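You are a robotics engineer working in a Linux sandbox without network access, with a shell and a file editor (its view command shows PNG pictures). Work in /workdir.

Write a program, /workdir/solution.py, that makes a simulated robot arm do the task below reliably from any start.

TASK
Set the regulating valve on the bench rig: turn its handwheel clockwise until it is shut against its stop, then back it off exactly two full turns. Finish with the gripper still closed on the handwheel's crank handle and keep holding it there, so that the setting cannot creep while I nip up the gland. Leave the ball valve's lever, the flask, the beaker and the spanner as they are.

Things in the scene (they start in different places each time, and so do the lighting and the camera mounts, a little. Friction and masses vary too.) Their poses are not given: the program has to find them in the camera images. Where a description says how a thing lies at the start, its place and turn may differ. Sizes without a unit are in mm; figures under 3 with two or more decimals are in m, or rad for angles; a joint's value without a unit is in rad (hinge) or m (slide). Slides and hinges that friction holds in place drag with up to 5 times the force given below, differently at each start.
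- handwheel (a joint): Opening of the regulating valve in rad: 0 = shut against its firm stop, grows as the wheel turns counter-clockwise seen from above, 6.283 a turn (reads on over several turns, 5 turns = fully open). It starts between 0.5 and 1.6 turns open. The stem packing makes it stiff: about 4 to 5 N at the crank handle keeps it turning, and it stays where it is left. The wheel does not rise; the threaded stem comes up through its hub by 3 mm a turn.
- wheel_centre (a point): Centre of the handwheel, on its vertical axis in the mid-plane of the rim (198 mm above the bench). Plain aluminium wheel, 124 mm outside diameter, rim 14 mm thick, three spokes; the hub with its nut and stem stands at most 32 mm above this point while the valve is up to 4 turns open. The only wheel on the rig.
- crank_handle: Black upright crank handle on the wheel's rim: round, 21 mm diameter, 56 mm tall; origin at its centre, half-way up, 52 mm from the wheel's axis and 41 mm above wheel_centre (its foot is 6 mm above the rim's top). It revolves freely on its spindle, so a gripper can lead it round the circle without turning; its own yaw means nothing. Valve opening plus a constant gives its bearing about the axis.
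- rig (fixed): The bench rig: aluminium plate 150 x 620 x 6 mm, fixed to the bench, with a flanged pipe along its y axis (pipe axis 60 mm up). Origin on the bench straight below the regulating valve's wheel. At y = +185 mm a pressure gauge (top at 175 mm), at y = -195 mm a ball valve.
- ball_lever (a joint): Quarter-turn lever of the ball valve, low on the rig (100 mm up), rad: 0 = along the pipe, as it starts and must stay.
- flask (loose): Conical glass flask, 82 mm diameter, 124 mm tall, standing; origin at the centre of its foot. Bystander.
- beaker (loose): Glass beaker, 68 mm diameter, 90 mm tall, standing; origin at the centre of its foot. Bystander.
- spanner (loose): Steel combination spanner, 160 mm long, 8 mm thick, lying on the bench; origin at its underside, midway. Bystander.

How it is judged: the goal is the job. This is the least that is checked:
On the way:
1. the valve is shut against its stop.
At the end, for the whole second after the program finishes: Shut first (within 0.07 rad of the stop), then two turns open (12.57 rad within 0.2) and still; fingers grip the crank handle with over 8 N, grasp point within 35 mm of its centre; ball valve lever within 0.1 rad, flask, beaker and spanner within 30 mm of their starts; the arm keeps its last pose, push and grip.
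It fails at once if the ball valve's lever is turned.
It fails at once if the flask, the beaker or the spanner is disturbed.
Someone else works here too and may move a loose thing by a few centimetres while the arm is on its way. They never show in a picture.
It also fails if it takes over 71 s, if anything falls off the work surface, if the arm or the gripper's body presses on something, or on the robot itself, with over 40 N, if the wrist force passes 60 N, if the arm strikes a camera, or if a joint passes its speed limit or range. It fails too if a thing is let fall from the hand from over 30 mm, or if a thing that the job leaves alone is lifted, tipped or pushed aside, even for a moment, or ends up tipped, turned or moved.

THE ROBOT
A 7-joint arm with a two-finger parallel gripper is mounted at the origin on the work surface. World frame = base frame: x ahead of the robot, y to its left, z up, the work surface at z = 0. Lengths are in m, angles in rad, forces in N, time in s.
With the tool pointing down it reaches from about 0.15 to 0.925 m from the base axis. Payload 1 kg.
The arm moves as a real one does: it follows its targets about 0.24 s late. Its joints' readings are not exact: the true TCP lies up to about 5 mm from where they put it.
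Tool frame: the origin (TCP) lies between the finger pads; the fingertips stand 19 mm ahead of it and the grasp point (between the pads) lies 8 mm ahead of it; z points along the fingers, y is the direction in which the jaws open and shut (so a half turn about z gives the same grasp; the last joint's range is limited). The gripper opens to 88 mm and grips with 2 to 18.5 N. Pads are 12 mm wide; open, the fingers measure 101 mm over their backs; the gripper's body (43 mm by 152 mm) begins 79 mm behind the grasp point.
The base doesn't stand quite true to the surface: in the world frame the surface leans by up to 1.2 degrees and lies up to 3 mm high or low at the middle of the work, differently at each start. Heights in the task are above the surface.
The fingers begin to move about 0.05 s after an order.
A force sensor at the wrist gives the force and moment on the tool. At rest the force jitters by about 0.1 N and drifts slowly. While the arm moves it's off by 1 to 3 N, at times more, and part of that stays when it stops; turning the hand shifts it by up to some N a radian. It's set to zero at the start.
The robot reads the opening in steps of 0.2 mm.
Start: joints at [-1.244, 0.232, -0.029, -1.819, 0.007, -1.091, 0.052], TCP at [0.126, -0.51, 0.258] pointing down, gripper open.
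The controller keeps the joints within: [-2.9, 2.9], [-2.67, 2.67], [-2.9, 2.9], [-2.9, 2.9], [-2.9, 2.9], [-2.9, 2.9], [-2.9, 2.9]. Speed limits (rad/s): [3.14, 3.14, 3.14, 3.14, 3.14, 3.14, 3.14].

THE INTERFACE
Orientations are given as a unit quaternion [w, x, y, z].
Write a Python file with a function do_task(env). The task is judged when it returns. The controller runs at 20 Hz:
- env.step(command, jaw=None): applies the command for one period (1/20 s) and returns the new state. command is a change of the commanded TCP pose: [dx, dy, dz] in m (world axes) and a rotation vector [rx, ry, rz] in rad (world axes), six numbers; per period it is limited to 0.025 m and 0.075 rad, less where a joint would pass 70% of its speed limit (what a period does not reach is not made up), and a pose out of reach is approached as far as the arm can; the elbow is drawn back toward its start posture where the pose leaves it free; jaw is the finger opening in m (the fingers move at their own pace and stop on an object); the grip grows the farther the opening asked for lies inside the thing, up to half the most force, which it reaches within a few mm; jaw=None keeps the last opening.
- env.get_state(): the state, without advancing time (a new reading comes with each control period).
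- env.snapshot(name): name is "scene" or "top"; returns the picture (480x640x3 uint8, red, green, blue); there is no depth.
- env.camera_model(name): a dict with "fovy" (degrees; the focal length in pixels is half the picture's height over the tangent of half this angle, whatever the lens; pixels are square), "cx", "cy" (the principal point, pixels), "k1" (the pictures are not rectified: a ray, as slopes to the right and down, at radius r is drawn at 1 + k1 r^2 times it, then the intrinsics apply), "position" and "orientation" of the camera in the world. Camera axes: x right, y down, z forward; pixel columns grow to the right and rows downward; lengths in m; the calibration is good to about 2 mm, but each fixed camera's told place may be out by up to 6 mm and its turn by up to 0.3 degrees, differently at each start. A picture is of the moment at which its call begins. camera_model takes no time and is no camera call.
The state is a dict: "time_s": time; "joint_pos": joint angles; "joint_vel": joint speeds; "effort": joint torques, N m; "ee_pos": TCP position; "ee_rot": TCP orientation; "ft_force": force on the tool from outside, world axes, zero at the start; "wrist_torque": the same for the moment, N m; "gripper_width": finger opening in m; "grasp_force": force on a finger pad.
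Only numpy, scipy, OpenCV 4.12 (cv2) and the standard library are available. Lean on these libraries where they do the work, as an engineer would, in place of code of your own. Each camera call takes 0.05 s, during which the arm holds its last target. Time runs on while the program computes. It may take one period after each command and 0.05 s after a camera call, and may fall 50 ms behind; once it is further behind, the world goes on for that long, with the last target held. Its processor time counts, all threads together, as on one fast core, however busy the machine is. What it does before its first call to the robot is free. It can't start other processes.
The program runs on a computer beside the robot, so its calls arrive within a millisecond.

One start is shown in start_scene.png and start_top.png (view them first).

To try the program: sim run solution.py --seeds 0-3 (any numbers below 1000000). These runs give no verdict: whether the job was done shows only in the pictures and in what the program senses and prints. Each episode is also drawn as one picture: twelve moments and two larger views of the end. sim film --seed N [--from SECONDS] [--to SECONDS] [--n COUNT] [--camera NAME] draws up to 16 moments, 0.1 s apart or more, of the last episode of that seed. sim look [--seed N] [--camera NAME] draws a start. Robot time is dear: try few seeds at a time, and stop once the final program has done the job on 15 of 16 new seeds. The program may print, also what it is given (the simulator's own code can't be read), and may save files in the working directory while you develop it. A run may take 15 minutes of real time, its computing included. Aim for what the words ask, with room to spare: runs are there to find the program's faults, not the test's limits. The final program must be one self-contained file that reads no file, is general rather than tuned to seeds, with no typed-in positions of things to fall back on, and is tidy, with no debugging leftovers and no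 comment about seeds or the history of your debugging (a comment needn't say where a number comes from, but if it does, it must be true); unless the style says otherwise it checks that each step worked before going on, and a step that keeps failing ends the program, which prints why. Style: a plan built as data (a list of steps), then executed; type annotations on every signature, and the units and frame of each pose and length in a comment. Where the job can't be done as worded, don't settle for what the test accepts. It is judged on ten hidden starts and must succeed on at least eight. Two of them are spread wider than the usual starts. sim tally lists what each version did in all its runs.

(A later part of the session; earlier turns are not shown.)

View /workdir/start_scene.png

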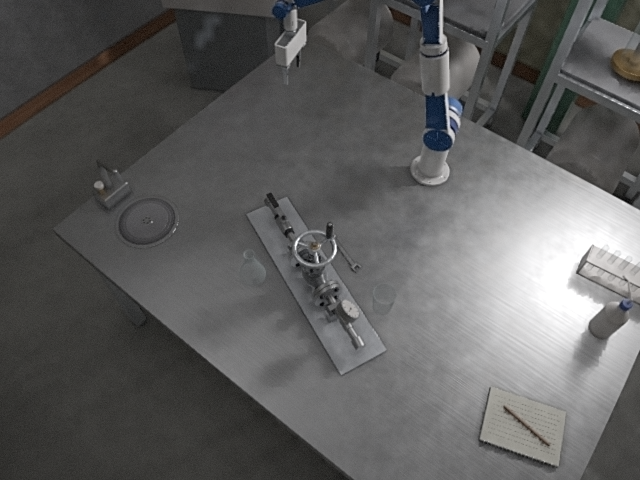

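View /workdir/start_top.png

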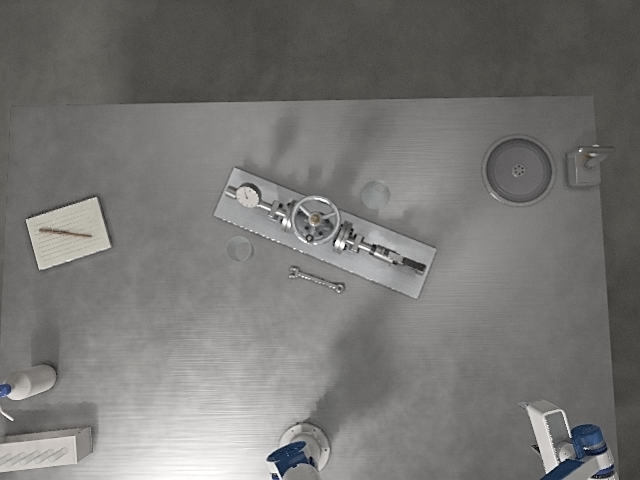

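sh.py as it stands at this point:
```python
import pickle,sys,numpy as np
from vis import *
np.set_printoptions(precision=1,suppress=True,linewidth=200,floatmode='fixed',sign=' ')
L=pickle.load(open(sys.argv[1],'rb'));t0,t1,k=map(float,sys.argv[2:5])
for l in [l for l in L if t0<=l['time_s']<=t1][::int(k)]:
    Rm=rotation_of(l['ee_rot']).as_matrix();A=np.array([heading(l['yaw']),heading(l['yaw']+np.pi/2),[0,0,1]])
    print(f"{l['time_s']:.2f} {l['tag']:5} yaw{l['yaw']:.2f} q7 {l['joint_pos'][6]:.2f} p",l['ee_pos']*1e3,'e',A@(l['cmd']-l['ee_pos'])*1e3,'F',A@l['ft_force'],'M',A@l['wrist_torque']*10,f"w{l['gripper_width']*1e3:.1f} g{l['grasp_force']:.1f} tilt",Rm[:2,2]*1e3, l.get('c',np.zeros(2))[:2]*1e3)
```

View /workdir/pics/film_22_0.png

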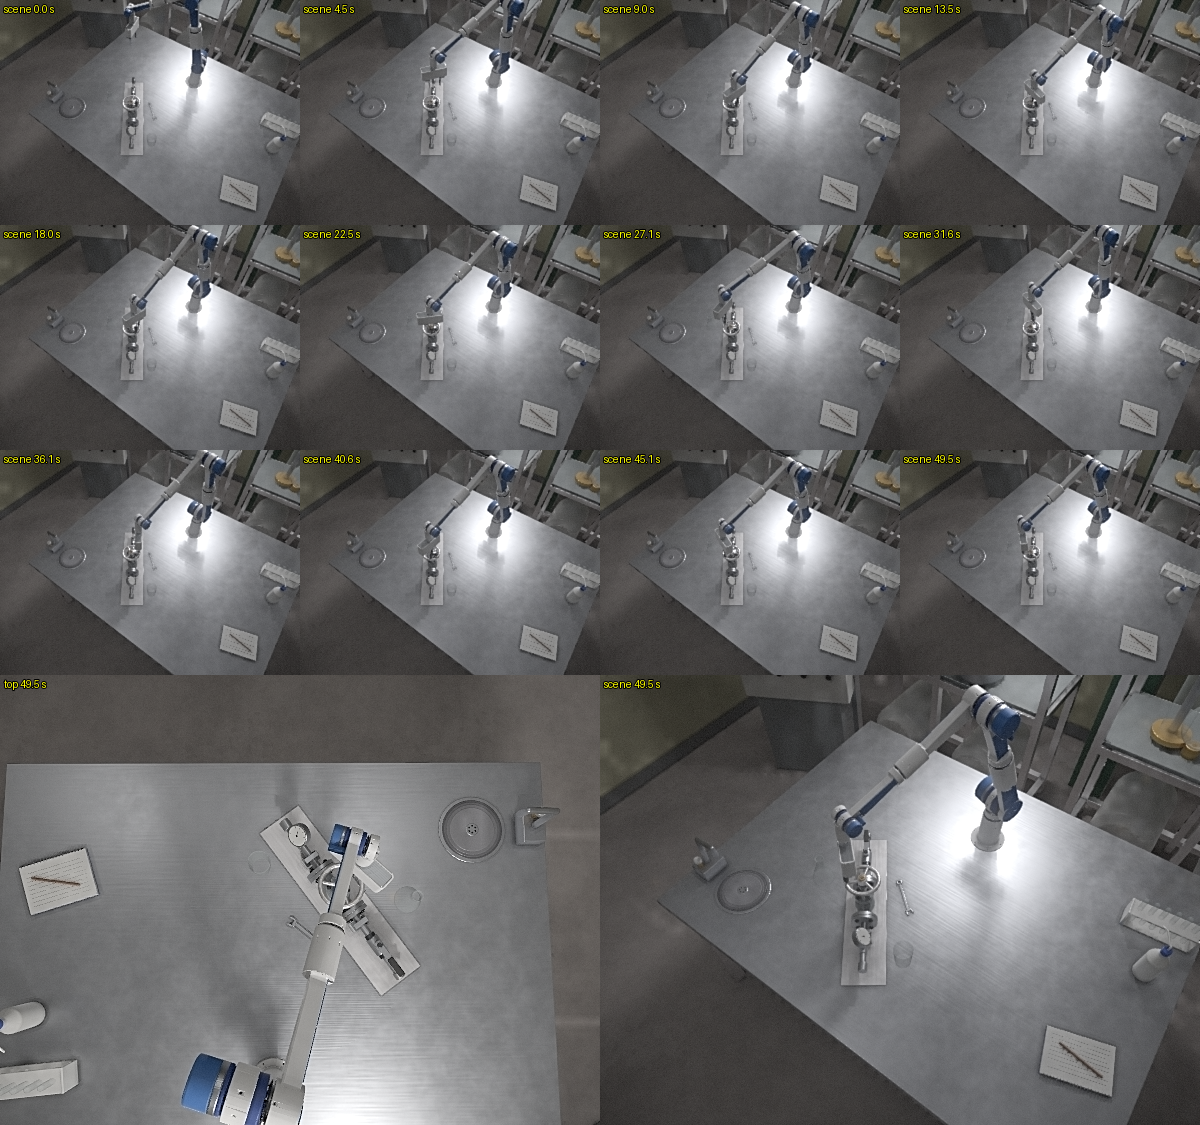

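```bash
cd /workdir; python3 sh.py logs/x_0.4290.pkl 45 47.2 2;echo; python3 sh.py logs/x_0.4328.pkl 8 41 8; cat > fit.py <<'E'
import pickle,sys,numpy as np,itertools
from scipy.optimize import least_squares
for f in sys.argv[1:]:
  L=pickle.load(open(f,'rb'))
  for tag,g in itertools.groupby(L,lambda l:l['tag']):
    g=list(g)
    if tag=='turn' and len(g)>60:
        P=np.array([l['ee_pos'][:2] for l in g[10:-15]])*1e3
        r=least_squares(lambda x:np.linalg.norm(P-x[:2],axis=1)-x[2],[*P.mean(0),52]);print(r.x.round(1),r.fun.std().round(2),len(g))
E
python3 fit.py logs/x_*
```

```text
45.03 turn  yaw-0.51 q7 0.11 p [ 608.1 -193.8  255.8] e [ -0.4 -19.4   0.2] F [ 3.8  5.9 -5.9] M [11.8 -9.9  0.4] w20.8 g9.2 tilt [ 10.5   8.9] [ 552.8 -185.1]
45.13 turn  yaw-0.56 q7 0.16 p [ 607.9 -196.2  255.8] e [ -0.2 -19.8   0.2] F [ 4.9  5.8 -7.1] M [ 12.9 -11.8   0.4] w20.8 g9.2 tilt [ 11.9   8.6] [ 553.1 -185.2]
45.23 turn  yaw-0.61 q7 0.20 p [ 607.5 -198.8  255.7] e [ -0.0 -20.0   0.3] F [ 6.0  6.3 -8.4] M [ 14.0 -13.7   0.3] w20.8 g9.3 tilt [ 13.1   8.2] [ 553.4 -185.4]
45.33 turn  yaw-0.66 q7 0.24 p [ 606.5 -201.5  255.7] e [  0.4 -19.8   0.3] F [ 6.2  7.3 -8.9] M [ 13.8 -13.2   0.3] w20.6 g9.3 tilt [ 13.3   7.6] [ 553.7 -185.5]
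45.43 turn  yaw-0.71 q7 0.28 p [ 605.2 -204.7  255.6] e [  0.8 -19.0   0.4] F [ 7.0  6.3 -9.4] M [ 13.8 -14.0   0.3] w20.6 g9.2 tilt [ 13.1   6.6] [ 553.9 -185.7]
45.53 turn  yaw-0.76 q7 0.33 p [ 603.9 -208.0  255.6] e [  0.9 -18.2   0.4] F [ 7.5  6.5 -9.6] M [ 13.6 -14.8   0.3] w20.6 g9.2 tilt [ 13.3   5.5] [ 554.2 -185.9]
45.63 turn  yaw-0.81 q7 0.37 p [ 602.4 -211.2  255.6] e [  0.9 -17.4   0.4] F [  8.0   7.4 -10.0] M [ 13.4 -15.8   0.3] w20.6 g9.2 tilt [ 13.4   4.4] [ 554.5 -186.2]
45.73 turn  yaw-0.86 q7 0.41 p [ 600.7 -214.5  255.6] e [  0.8 -16.5   0.4] F [  8.0   6.8 -10.8] M [ 13.0 -15.9   0.3] w20.6 g9.2 tilt [ 13.2   3.4] [ 554.8 -186.4]
45.83 turn  yaw-0.91 q7 0.46 p [ 599.0 -217.5  255.6] e [  0.7 -15.8   0.4] F [  8.3   6.6 -11.6] M [ 12.2 -14.7   0.3] w20.6 g9.2 tilt [ 12.5   2.8] [ 555.1 -186.7]
45.93 turn  yaw-0.96 q7 0.50 p [ 597.0 -220.4  255.5] e [  0.7 -15.0   0.5] F [  6.9   6.0 -10.8] M [ 11.5 -14.0   0.2] w20.6 g9.2 tilt [ 11.7   2.0] [ 555.3 -186.9]
46.03 turn  yaw-1.01 q7 0.54 p [ 594.9 -223.0  255.4] e [  0.6 -14.3   0.6] F [ 6.4  5.4 -8.5] M [ 10.1 -11.4   0.2] w20.6 g9.2 tilt [ 10.6   1.7] [ 555.5 -187.1]
46.13 turn  yaw-1.06 q7 0.59 p [ 592.9 -225.1  255.4] e [  0.6 -14.1   0.6] F [ 5.1  5.3 -6.9] M [  9.7 -10.2   0.2] w20.6 g9.2 tilt [ 9.7  1.6] [ 555.5 -187.2]
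46.23 turn  yaw-1.11 q7 0.63 p [ 590.7 -227.3  255.4] e [  0.6 -13.7   0.6] F [ 5.2  5.2 -6.7] M [ 9.5 -9.9  0.2] w20.6 g9.2 tilt [ 9.1  1.1] [ 555.6 -187.3]
46.33 turn  yaw-1.16 q7 0.68 p [ 588.3 -229.3  255.4] e [  0.6 -13.2   0.6] F [ 5.3  5.0 -7.6] M [ 9.2 -9.9  0.1] w20.6 g9.2 tilt [ 8.7  0.6] [ 555.6 -187.4]
46.43 turn  yaw-1.21 q7 0.72 p [ 587.4 -229.9  255.4] e [  1.0 -14.7   0.6] F [ 5.5  9.7 -9.3] M [ 15.4 -11.0   0.4] w20.6 g9.2 tilt [ 11.6   1.2] [ 555.7 -187.4]
46.53 turn  yaw-1.26 q7 0.77 p [ 587.0 -229.0  255.4] e [  2.9 -17.1   0.6] F [ 4.3 11.8 -8.7] M [20.2 -7.6  0.5] w20.6 g9.0 tilt [ 14.1   3.1] [ 555.7 -187.5]
46.63 turn  yaw-1.31 q7 0.81 p [ 586.0 -226.2  255.4] e [  6.7 -19.3   0.6] F [-0.3 13.1 -6.3] M [ 22.2   4.2   1.2] w19.6 g8.3 tilt [ 14.4   7.7] [ 555.7 -187.4]
46.73 turn  yaw-1.36 q7 0.86 p [ 583.7 -221.2  255.4] e [ 12.7 -20.4   0.6] F [-11.3   5.9   0.1] M [ 11.7  18.3   1.4] w13.2 g5.9 tilt [ 10.6  15.1] [ 555.5 -187.0]
46.83 back  yaw-1.32 q7 0.90 p [ 577.9 -220.7  255.5] e [ 13.8 -13.3   0.5] F [-13.8  -0.1   3.8] M [  1.4  23.7   1.3] w10.5 g6.8 tilt [  2.5  16.7] [ 0.0  0.0]
46.93 back  yaw-1.28 q7 0.92 p [ 575.4 -221.2  255.5] e [13.6 -9.3  0.5] F [-13.5   0.8   3.0] M [  1.5  22.9   1.5] w10.0 g6.5 tilt [  0.7  16.6] [ 0.0  0.0]
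47.03 back  yaw-1.24 q7 0.91 p [ 574.7 -221.5  255.5] e [13.2 -6.9  0.5] F [-14.7  -0.1   3.9] M [  0.3  25.1   1.7] w10.0 g7.1 tilt [-0.8 16.4] [ 0.0  0.0]
47.13 back  yaw-1.20 q7 0.90 p [ 575.3 -221.5  255.4] e [12.7 -5.9  0.6] F [-14.0   0.2   5.8] M [  1.3  24.0   1.6] w10.0 g6.8 tilt [-1.4 15.7] [ 0.0  0.0]

8.03 rot   yaw2.60 q7 -2.19 p [ 543.5  178.7  256.6] e [ 0.2 -0.5 -0.6] F [ 4.6  0.1  0.2] M [-0.0 -0.2  0.2] w50.1 g0.0 tilt [-0.3 -0.1] [ 0.0  0.0]
8.43 close yaw2.60 q7 -2.19 p [ 543.7  178.7  256.7] e [ 0.3 -0.4 -0.7] F [ 4.8 -0.3  0.1] M [ 0.0 -0.3  0.2] w47.5 g0.0 tilt [-0.0  0.0] [ 0.0  0.0]
8.83 close yaw2.60 q7 -2.20 p [ 543.7  178.7  256.7] e [ 0.3 -0.3 -0.7] F [ 5.0 -0.0  0.4] M [ 0.0 -0.2  0.3] w39.6 g0.0 tilt [ 0.0  0.0] [ 0.0  0.0]
9.23 close yaw2.60 q7 -2.20 p [ 543.6  178.7  256.7] e [ 0.3 -0.3 -0.7] F [ 4.9 -0.2  0.3] M [ 0.0 -0.3  0.2] w31.5 g0.0 tilt [ 0.0  0.0] [ 0.0  0.0]
9.63 close yaw2.60 q7 -2.21 p [ 542.8  176.6  256.6] e [ 0.6 -0.3 -0.6] F [ 6.3  4.0  1.6] M [ 8.0 -2.8 -0.2] w23.6 g2.2 tilt [-1.9 -1.6] [ 0.0  0.0]
10.03 close yaw2.60 q7 -2.21 p [ 542.7  176.4  256.6] e [ 0.7  2.7 -0.6] F [ 5.8  2.3  1.5] M [ 4.7 -1.7 -0.0] w18.7 g8.7 tilt [ 1.1  0.9] [ 0.0  0.0]
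10.43 close yaw2.60 q7 -2.22 p [ 541.9  176.6  256.7] e [-0.1  1.6 -0.7] F [ 3.1 -4.6 -2.3] M [-7.3  2.6  0.6] w17.9 g8.2 tilt [ 3.3  3.2] [ 0.0  0.0]
10.83 open  yaw2.60 q7 -2.22 p [ 540.2  174.4  257.0] e [-0.4 -3.6 -1.0] F [ 4.9 -0.1 -0.1] M [ 0.1 -0.1  0.2] w29.2 g0.0 tilt [-2.7 -1.7] [ 0.0  0.0]
11.23 rot   yaw2.57 q7 -2.22 p [ 542.1  176.3  256.8] e [ 0.3 -0.9 -0.8] F [ 4.9  0.2  0.0] M [ 0.0 -0.2  0.3] w50.1 g0.0 tilt [-0.6 -0.4] [ 0.0  0.0]
11.63 rot   yaw2.21 q7 -2.06 p [ 542.4  176.6  256.7] e [ 0.5 -0.3 -0.7] F [ 5.0  1.9  0.0] M [ 0.2 -0.2  0.4] w50.1 g0.0 tilt [-0.2 -0.0] [ 0.0  0.0]
12.03 rot   yaw1.68 q7 -1.64 p [ 542.6  176.7  256.7] e [ 0.5  0.2 -0.7] F [ 4.0  2.5  0.2] M [ 0.2 -0.1  0.5] w50.1 g0.0 tilt [ 0.5  0.3] [ 0.0  0.0]
12.43 rot   yaw1.20 q7 -1.14 p [ 542.6  176.7  256.7] e [ 0.3  0.4 -0.7] F [ 3.0  3.7  0.3] M [ 0.2 -0.2  0.7] w50.1 g0.0 tilt [ 0.6  0.2] [ 0.0  0.0]
12.83 rot   yaw1.03 q7 -0.79 p [ 542.6  176.7  256.7] e [ 0.3  0.5 -0.7] F [ 3.5  3.4  0.0] M [ 0.2 -0.0  0.7] w50.1 g0.0 tilt [ 0.7  0.0] [ 0.0  0.0]
13.23 rot   yaw1.03 q7 -0.72 p [ 543.2  177.2  256.5] e [-0.5  0.7 -0.5] F [ 3.5  3.5  0.2] M [ 0.1 -0.1  0.7] w50.1 g0.0 tilt [ 0.4 -0.4] [ 0.0  0.0]
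13.63 close yaw1.03 q7 -0.71 p [ 542.5  176.7  256.7] e [ 0.4  0.4 -0.7] F [ 3.4  3.4 -0.0] M [ 0.1 -0.1  0.7] w45.6 g0.0 tilt [-0.2 -0.1] [ 0.0  0.0]
14.03 close yaw1.03 q7 -0.70 p [ 543.4  175.6  256.8] e [ 0.8  1.3 -0.8] F [ 4.3  0.5 -1.7] M [-4.7 -0.8  0.9] w37.5 g1.5 tilt [ 1.8 -0.9] [ 0.0  0.0]
14.43 close yaw1.03 q7 -0.70 p [ 545.9  172.3  256.8] e [ 2.3  0.9 -0.8] F [ 4.2 -2.6 -1.8] M [-10.5  -1.0   0.7] w29.6 g3.1 tilt [ 3.7 -2.3] [ 0.0  0.0]
14.83 close yaw1.03 q7 -0.70 p [ 548.8  169.3  256.9] e [ 3.4 -0.0 -0.9] F [ 3.7 -2.4 -3.3] M [-9.7  0.1  0.6] w21.7 g2.9 tilt [ 3.2 -2.1] [ 0.0  0.0]
15.23 close yaw1.03 q7 -0.70 p [ 550.0  170.3  256.7] e [ 1.9 -1.6 -0.7] F [-1.0  5.0  1.9] M [ 2.8  7.9  0.7] w20.8 g9.3 tilt [-3.4 -0.7] [ 0.0  0.0]
15.63 close yaw1.03 q7 -0.70 p [ 550.9  172.2  256.6] e [-0.2 -0.0 -0.6] F [-1.4  6.1  5.2] M [ 5.3  8.1  0.9] w20.8 g9.3 tilt [-3.1 -0.2] [ 0.0  0.0]
16.03 open  yaw1.03 q7 -0.69 p [ 551.5  174.6  256.6] e [-2.5 -0.1 -0.6] F [ 3.0  4.0 -0.0] M [ 0.2 -0.1  0.8] w46.8 g0.0 tilt [ 1.5  2.0] [ 0.0  0.0]
16.43 rot   yaw1.12 q7 -0.70 p [ 550.5  172.2  256.7] e [ 0.1  0.4 -0.7] F [ 3.8  3.2  0.2] M [ 0.2 -0.1  0.7] w50.1 g0.0 tilt [ 0.4  0.3] [ 0.0  0.0]
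16.83 rot   yaw1.54 q7 -0.93 p [ 550.3  172.0  256.7] e [ 0.4  0.1 -0.7] F [ 5.2  1.8 -0.7] M [ 0.1 -0.2  0.7] w50.1 g0.0 tilt [-0.2  0.0] [ 0.0  0.0]
17.23 rot   yaw2.09 q7 -1.40 p [ 550.2  172.0  256.7] e [ 0.4 -0.3 -0.7] F [ 5.0  0.4 -0.3] M [ 0.0 -0.2  0.6] w50.1 g0.0 tilt [-0.7 -0.1] [ 0.0  0.0]
17.63 rot   yaw2.51 q7 -1.88 p [ 550.2  171.9  256.7] e [ 0.2 -0.5 -0.7] F [ 5.3 -0.2 -0.1] M [ 0.0 -0.3  0.3] w50.1 g0.0 tilt [-0.8 -0.1] [ 0.0  0.0]
18.03 rot   yaw2.60 q7 -2.16 p [ 550.2  171.9  256.8] e [ 0.2 -0.5 -0.8] F [ 5.0 -0.3  0.0] M [-0.0 -0.2  0.2] w50.1 g0.0 tilt [-0.7 -0.0] [ 0.0  0.0]
18.43 close yaw2.60 q7 -2.20 p [ 549.7  171.6  257.1] e [-0.1 -1.0 -1.1] F [ 4.9  0.2 -0.1] M [ 0.0 -0.2  0.2] w50.1 g0.0 tilt [ 0.1 -0.1] [ 0.0  0.0]
18.83 close yaw2.60 q7 -2.21 p [ 550.2  172.0  256.7] e [ 0.2 -0.3 -0.7] F [ 5.2  0.0 -0.0] M [ 0.1 -0.2  0.3] w43.5 g0.0 tilt [-0.0 -0.0] [ 0.0  0.0]
19.23 close yaw2.60 q7 -2.21 p [ 550.3  171.9  256.7] e [ 0.3 -0.3 -0.7] F [ 4.6  0.2 -0.2] M [ 0.1 -0.2  0.3] w35.6 g0.0 tilt [-0.0  0.0] [ 0.0  0.0]
19.63 close yaw2.60 q7 -2.22 p [ 550.2  171.7  256.7] e [ 0.3 -0.3 -0.7] F [ 4.7  0.2 -0.2] M [ 0.1 -0.2  0.2] w27.5 g0.0 tilt [ 0.0  0.0] [ 0.0  0.0]
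20.03 close yaw2.60 q7 -2.22 p [ 550.6  174.2  256.8] e [-0.5  0.5 -0.8] F [ 4.8 -4.3 -1.6] M [-7.0 -0.1  0.3] w20.8 g9.3 tilt [ 1.8  2.4] [ 0.0  0.0]
20.43 close yaw2.60 q7 -2.22 p [ 550.7  174.1  256.7] e [-0.4 -2.3 -0.7] F [ 7.7 -1.6  0.6] M [-2.5 -5.2  0.3] w20.8 g9.2 tilt [-2.0 -0.5] [ 0.0  0.0]
20.83 close yaw2.60 q7 -2.22 p [ 550.8  174.1  256.7] e [-0.4 -1.4 -0.7] F [ 9.9  2.0  3.5] M [ 3.0 -9.5  0.3] w20.8 g9.3 tilt [-3.6 -1.6] [ 0.0  0.0]
21.23 turn  yaw2.55 q7 -2.22 p [ 550.8  174.1  256.7] e [ 0.7  1.6 -0.7] F [ 9.8  1.2  1.8] M [ 2.2 -8.8  0.3] w20.8 g9.3 tilt [-1.9 -0.5] [ 506.3  202.2]
21.63 turn  yaw2.36 q7 -2.11 p [ 549.3  171.4  256.8] e [ 1.2  8.5 -0.8] F [ 6.1 -3.5 -0.4] M [-6.4 -2.8  0.5] w20.8 g9.3 tilt [ 5.3  1.8] [ 505.5  202.7]
22.03 turn  yaw2.16 q7 -1.94 p [ 543.2  162.2  257.0] e [ 2.8  8.7 -1.0] F [ 4.9 -3.7 -1.8] M [-6.9  0.5  0.4] w20.8 g9.3 tilt [ 7.4 -0.2] [ 505.4  202.8]
22.43 turn  yaw1.96 q7 -1.75 p [ 535.3  154.4  257.2] e [ 4.0  9.2 -1.2] F [ 3.7 -3.3 -1.3] M [-6.9  1.9  0.5] w20.8 g9.3 tilt [ 8.3 -1.8] [ 505.5  202.7]
22.83 turn  yaw1.76 q7 -1.56 p [ 526.2  148.7  257.4] e [ 4.7 10.0 -1.4] F [ 3.5 -2.9 -0.8] M [-6.8  2.7  0.5] w20.8 g9.3 tilt [ 8.7 -3.2] [ 505.5  202.5]
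23.23 turn  yaw1.56 q7 -1.36 p [ 516.3  145.1  257.6] e [ 5.3 11.2 -1.6] F [ 2.6 -2.6 -0.3] M [-6.9  3.4  0.6] w20.8 g9.3 tilt [ 8.9 -4.4] [ 505.5  202.5]
23.63 turn  yaw1.36 q7 -1.16 p [ 506.0  143.6  257.8] e [ 5.4 12.6 -1.8] F [ 1.6 -1.7  0.2] M [-7.2  4.3  0.6] w20.8 g9.3 tilt [ 8.8 -5.6] [ 505.5  202.4]
24.03 turn  yaw1.16 q7 -0.95 p [ 495.8  144.3  258.0] e [ 5.2 14.1 -2.0] F [ 1.2 -2.3  1.5] M [-7.6  5.6  0.7] w20.8 g9.3 tilt [ 8.4 -6.7] [ 505.5  202.3]
24.43 turn  yaw0.96 q7 -0.74 p [ 486.0  146.9  258.2] e [ 4.5 15.6 -2.2] F [-0.8 -2.0  3.1] M [-8.5  7.2  0.6] w20.8 g9.3 tilt [ 7.3 -7.8] [ 505.5  202.2]
24.83 turn  yaw0.76 q7 -0.52 p [ 476.8  151.5  258.4] e [ 3.5 16.8 -2.4] F [-2.1 -1.9  4.9] M [-9.7  9.5  0.5] w20.8 g9.3 tilt [ 5.8 -8.4] [ 505.3  202.0]
25.23 turn  yaw0.56 q7 -0.30 p [ 468.7  157.9  258.5] e [ 2.0 17.6 -2.5] F [-4.4 -2.5  8.0] M [-10.9  12.2   0.6] w20.8 g9.3 tilt [ 3.9 -9.2] [ 505.0  201.7]
25.63 turn  yaw0.36 q7 -0.08 p [ 461.8  166.4  258.6] e [ 0.1 17.5 -2.6] F [-6.9 -3.3 10.8] M [-12.0  15.5   0.5] w20.8 g9.3 tilt [ 2.4 -9.1] [ 504.3  201.2]
26.03 turn  yaw0.16 q7 0.14 p [ 456.5  176.8  258.6] e [-1.9 16.1 -2.6] F [-6.9 -2.9 11.8] M [-11.7  14.8   0.5] w20.8 g9.3 tilt [ 1.4 -8.2] [ 503.3  200.8]
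26.43 turn  yaw-0.04 q7 0.36 p [ 453.7  187.4  258.7] e [-3.1 15.1 -2.7] F [-3.0 -2.3  8.0] M [-10.5   6.8   0.5] w20.8 g9.2 tilt [ 3.4 -6.2] [ 503.1  200.8]
26.83 turn  yaw-0.24 q7 0.58 p [ 453.4  198.6  258.6] e [-4.2 13.8 -2.6] F [-4.3 -2.1  9.1] M [-10.6   7.4   0.5] w20.8 g9.3 tilt [ 2.6 -5.1] [ 503.2  200.8]
27.23 turn  yaw-0.44 q7 0.79 p [ 455.7  209.8  258.5] e [-5.0 11.9 -2.5] F [-2.9 -2.2  8.3] M [-10.4   5.1   0.4] w20.8 g9.3 tilt [ 2.8 -4.3] [ 503.3  200.7]
27.63 turn  yaw-0.64 q7 1.00 p [ 460.3  220.2  258.4] e [-5.3 10.0 -2.4] F [-0.7 -2.4  6.7] M [-10.2   1.1   0.3] w20.8 g9.3 tilt [ 3.4 -4.1] [ 503.8  200.5]
28.03 turn  yaw-0.84 q7 1.21 p [ 466.6  228.7  258.2] e [-5.3  8.9 -2.2] F [-0.7 -2.5  6.6] M [-10.1   0.5   0.2] w20.8 g9.3 tilt [ 2.7 -3.7] [ 504.5  200.0]
28.43 turn  yaw-1.04 q7 1.40 p [ 474.5  235.6  257.9] e [-5.1  7.9 -1.9] F [-0.2 -3.9  5.7] M [-10.1  -0.2   0.2] w20.8 g9.3 tilt [ 1.9 -3.5] [ 505.1  199.3]
28.83 turn  yaw-1.24 q7 1.60 p [ 483.6  240.8  257.7] e [-4.8  7.0 -1.7] F [-0.3 -3.7  5.4] M [-10.1  -0.8   0.1] w20.8 g9.3 tilt [ 1.2 -3.2] [ 505.6  198.5]
29.23 turn  yaw-1.44 q7 1.79 p [ 493.2  243.9  257.5] e [-4.4  6.5 -1.5] F [ 1.8 -4.5  4.7] M [-9.6 -3.8  0.1] w20.8 g9.3 tilt [ 0.9 -4.1] [ 505.9  197.6]
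29.63 turn  yaw-1.64 q7 1.98 p [ 503.2  245.1  257.3] e [-3.7  6.2 -1.3] F [ 2.7 -3.8  4.6] M [-9.5 -4.4  0.0] w20.8 g9.3 tilt [ 0.1 -3.8] [ 506.1  196.5]
30.03 turn  yaw-1.84 q7 2.16 p [ 513.1  244.3  257.1] e [-3.0  6.0 -1.1] F [ 2.8 -4.8  4.0] M [-9.2 -4.8 -0.0] w20.8 g9.3 tilt [-0.6 -3.3] [ 506.1  195.4]
30.43 spin  yaw-1.86 q7 2.31 p [ 521.8  241.9  256.9] e [-2.6  0.9 -0.9] F [ 2.3 -5.0  3.6] M [-9.7 -3.3 -0.1] w20.8 g9.3 tilt [-0.5 -1.9] [ 0.0  0.0]
30.83 spin  yaw-1.59 q7 2.20 p [ 524.6  240.8  256.8] e [-3.2 -1.3 -0.8] F [ 3.0 -6.2  5.1] M [-11.2  -3.9  -0.1] w20.8 g9.3 tilt [-0.6 -3.5] [ 0.0  0.0]
31.23 spin  yaw-1.16 q7 1.89 p [ 525.0  240.8  256.8] e [-3.6 -0.1 -0.8] F [-0.5 -4.8  4.8] M [-10.0   0.4  -0.1] w20.8 g9.3 tilt [-0.3 -3.3] [ 0.0  0.0]
31.63 spin  yaw-0.63 q7 1.43 p [ 525.5  241.0  256.8] e [-3.5  1.3 -0.8] F [-1.2 -1.3  3.2] M [-6.6  3.6  0.1] w20.8 g9.3 tilt [ 0.8 -2.7] [ 0.0  0.0]
32.03 spin  yaw-0.06 q7 0.91 p [ 525.9  241.5  256.8] e [-2.7  2.4 -0.8] F [-1.4  1.0  2.5] M [-2.0  4.2  0.3] w20.8 g9.3 tilt [ 1.9 -1.6] [ 0.0  0.0]
32.43 spin  yaw0.48 q7 0.37 p [ 526.0  242.2  256.8] e [-1.5  2.8 -0.8] F [ 0.5  4.3  1.8] M [ 2.3  3.1  0.6] w20.8 g9.2 tilt [ 2.2 -0.3] [ 0.0  0.0]
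32.83 spin  yaw0.91 q7 -0.11 p [ 525.7  242.8  256.7] e [-0.4  2.6 -0.7] F [ 1.9  4.6  2.6] M [ 5.2  1.9  0.6] w20.8 g9.3 tilt [ 1.9  0.6] [ 0.0  0.0]
33.23 spin  yaw1.18 q7 -0.47 p [ 525.4  243.1  256.8] e [ 0.1  2.2 -0.8] F [ 2.5  5.8  3.9] M [ 7.7  1.7  0.7] w20.8 g9.3 tilt [ 1.6  0.9] [ 0.0  0.0]
33.63 spin  yaw1.23 q7 -0.65 p [ 525.1  243.2  256.7] e [ 0.3  1.9 -0.7] F [ 4.4  3.6  3.1] M [ 3.5 -1.6  0.7] w20.8 g9.3 tilt [ 2.0  0.8] [ 0.0  0.0]
34.03 turn  yaw1.20 q7 -0.68 p [ 524.9  243.2  256.8] e [ 0.5  0.5 -0.8] F [ 7.4 -1.1 -3.1] M [-5.0 -6.2  0.6] w20.8 g9.3 tilt [ 3.5  0.9] [ 506.0  195.2]
34.43 turn  yaw1.00 q7 -0.59 p [ 526.0  242.9  256.7] e [ 2.1 -8.4 -0.7] F [ 1.3  7.6  3.0] M [ 8.8  3.2  0.7] w20.8 g9.3 tilt [-5.9 -0.8] [ 506.4  196.2]
34.83 turn  yaw0.80 q7 -0.42 p [ 534.5  238.1  256.5] e [ 2.7 -8.7 -0.5] F [-0.5  7.8  2.9] M [ 8.2  5.2  0.7] w20.8 g9.3 tilt [-6.6 -1.1] [ 506.6  196.5]
35.23 turn  yaw0.60 q7 -0.25 p [ 542.0  231.8  256.4] e [ 3.0 -8.8 -0.4] F [-1.7  8.0  2.7] M [ 7.6  6.2  0.7] w20.8 g9.3 tilt [-7.0 -0.5] [ 506.7  196.7]
35.63 turn  yaw0.40 q7 -0.08 p [ 548.1  224.4  256.3] e [ 3.3 -9.1 -0.3] F [-1.5  7.1  2.2] M [ 6.9  6.4  0.7] w20.8 g9.3 tilt [-7.0  0.4] [ 506.9  196.8]
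36.03 turn  yaw0.20 q7 0.09 p [ 552.7  216.0  256.2] e [ 3.6 -9.4 -0.2] F [-2.3  7.7  1.4] M [ 6.4  5.8  0.7] w20.8 g9.2 tilt [-6.5  1.4] [ 507.2  196.9]
36.43 turn  yaw0.00 q7 0.26 p [ 554.0  212.7  256.2] e [  5.5 -15.5  -0.2] F [-3.6 12.6  0.8] M [ 16.2   7.8   0.5] w20.8 g9.3 tilt [-7.8  8.2] [ 507.6  197.0]
36.83 turn  yaw-0.20 q7 0.43 p [ 555.1  212.1  256.1] e [  8.6 -23.9  -0.1] F [-3.3 20.3 -4.3] M [ 30.3   5.5   0.2] w20.8 g9.3 tilt [-3.2 18.1] [ 507.9  197.0]
37.23 turn  yaw-0.40 q7 0.61 p [ 558.2  202.4  256.1] e [  8.4 -24.2  -0.1] F [ 1.3 21.6 -7.3] M [32.0 -3.7 -1.3] w35.6 g9.4 tilt [  4.7  17.7] [ 508.7  196.9]
37.63 back  yaw-0.42 q7 0.76 p [ 556.0  174.0  256.2] e [ 0.5  2.0 -0.2] F [ 0.3  2.8  0.2] M [ 0.1  0.0  0.4] w10.0 g0.0 tilt [-2.5 -2.0] [ 0.0  0.0]
38.03 back  yaw-0.26 q7 0.68 p [ 557.8  178.0  255.8] e [ 0.7  5.7  0.2] F [ 0.3  2.3  0.1] M [ 0.1 -0.0  0.4] w10.0 g0.0 tilt [-1.7 -0.7] [ 0.0  0.0]
38.43 back  yaw-0.10 q7 0.55 p [ 560.1  185.8  256.4] e [ 0.7  5.9 -0.4] F [ 0.6  3.2  0.4] M [ 0.1 -0.0  0.4] w10.0 g0.0 tilt [-0.5 -0.2] [ 0.0  0.0]
38.83 back  yaw0.06 q7 0.41 p [ 561.6  191.3  256.7] e [ 0.5  8.6 -0.7] F [ 1.7 -0.1 -0.0] M [-5.1 -1.0  0.6] w10.0 g1.5 tilt [ 0.4 -3.2] [ 0.0  0.0]
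[ 558.8 -191.6   49.4] 0.05 165
[ 558.6 -191.4   54.5] 0.06 125
[ 561.7 -189.8   46.4] 0.19 75
[504.  194.4  50.8] 0.03 186
[504.7 195.   52.4] 0.02 69
```

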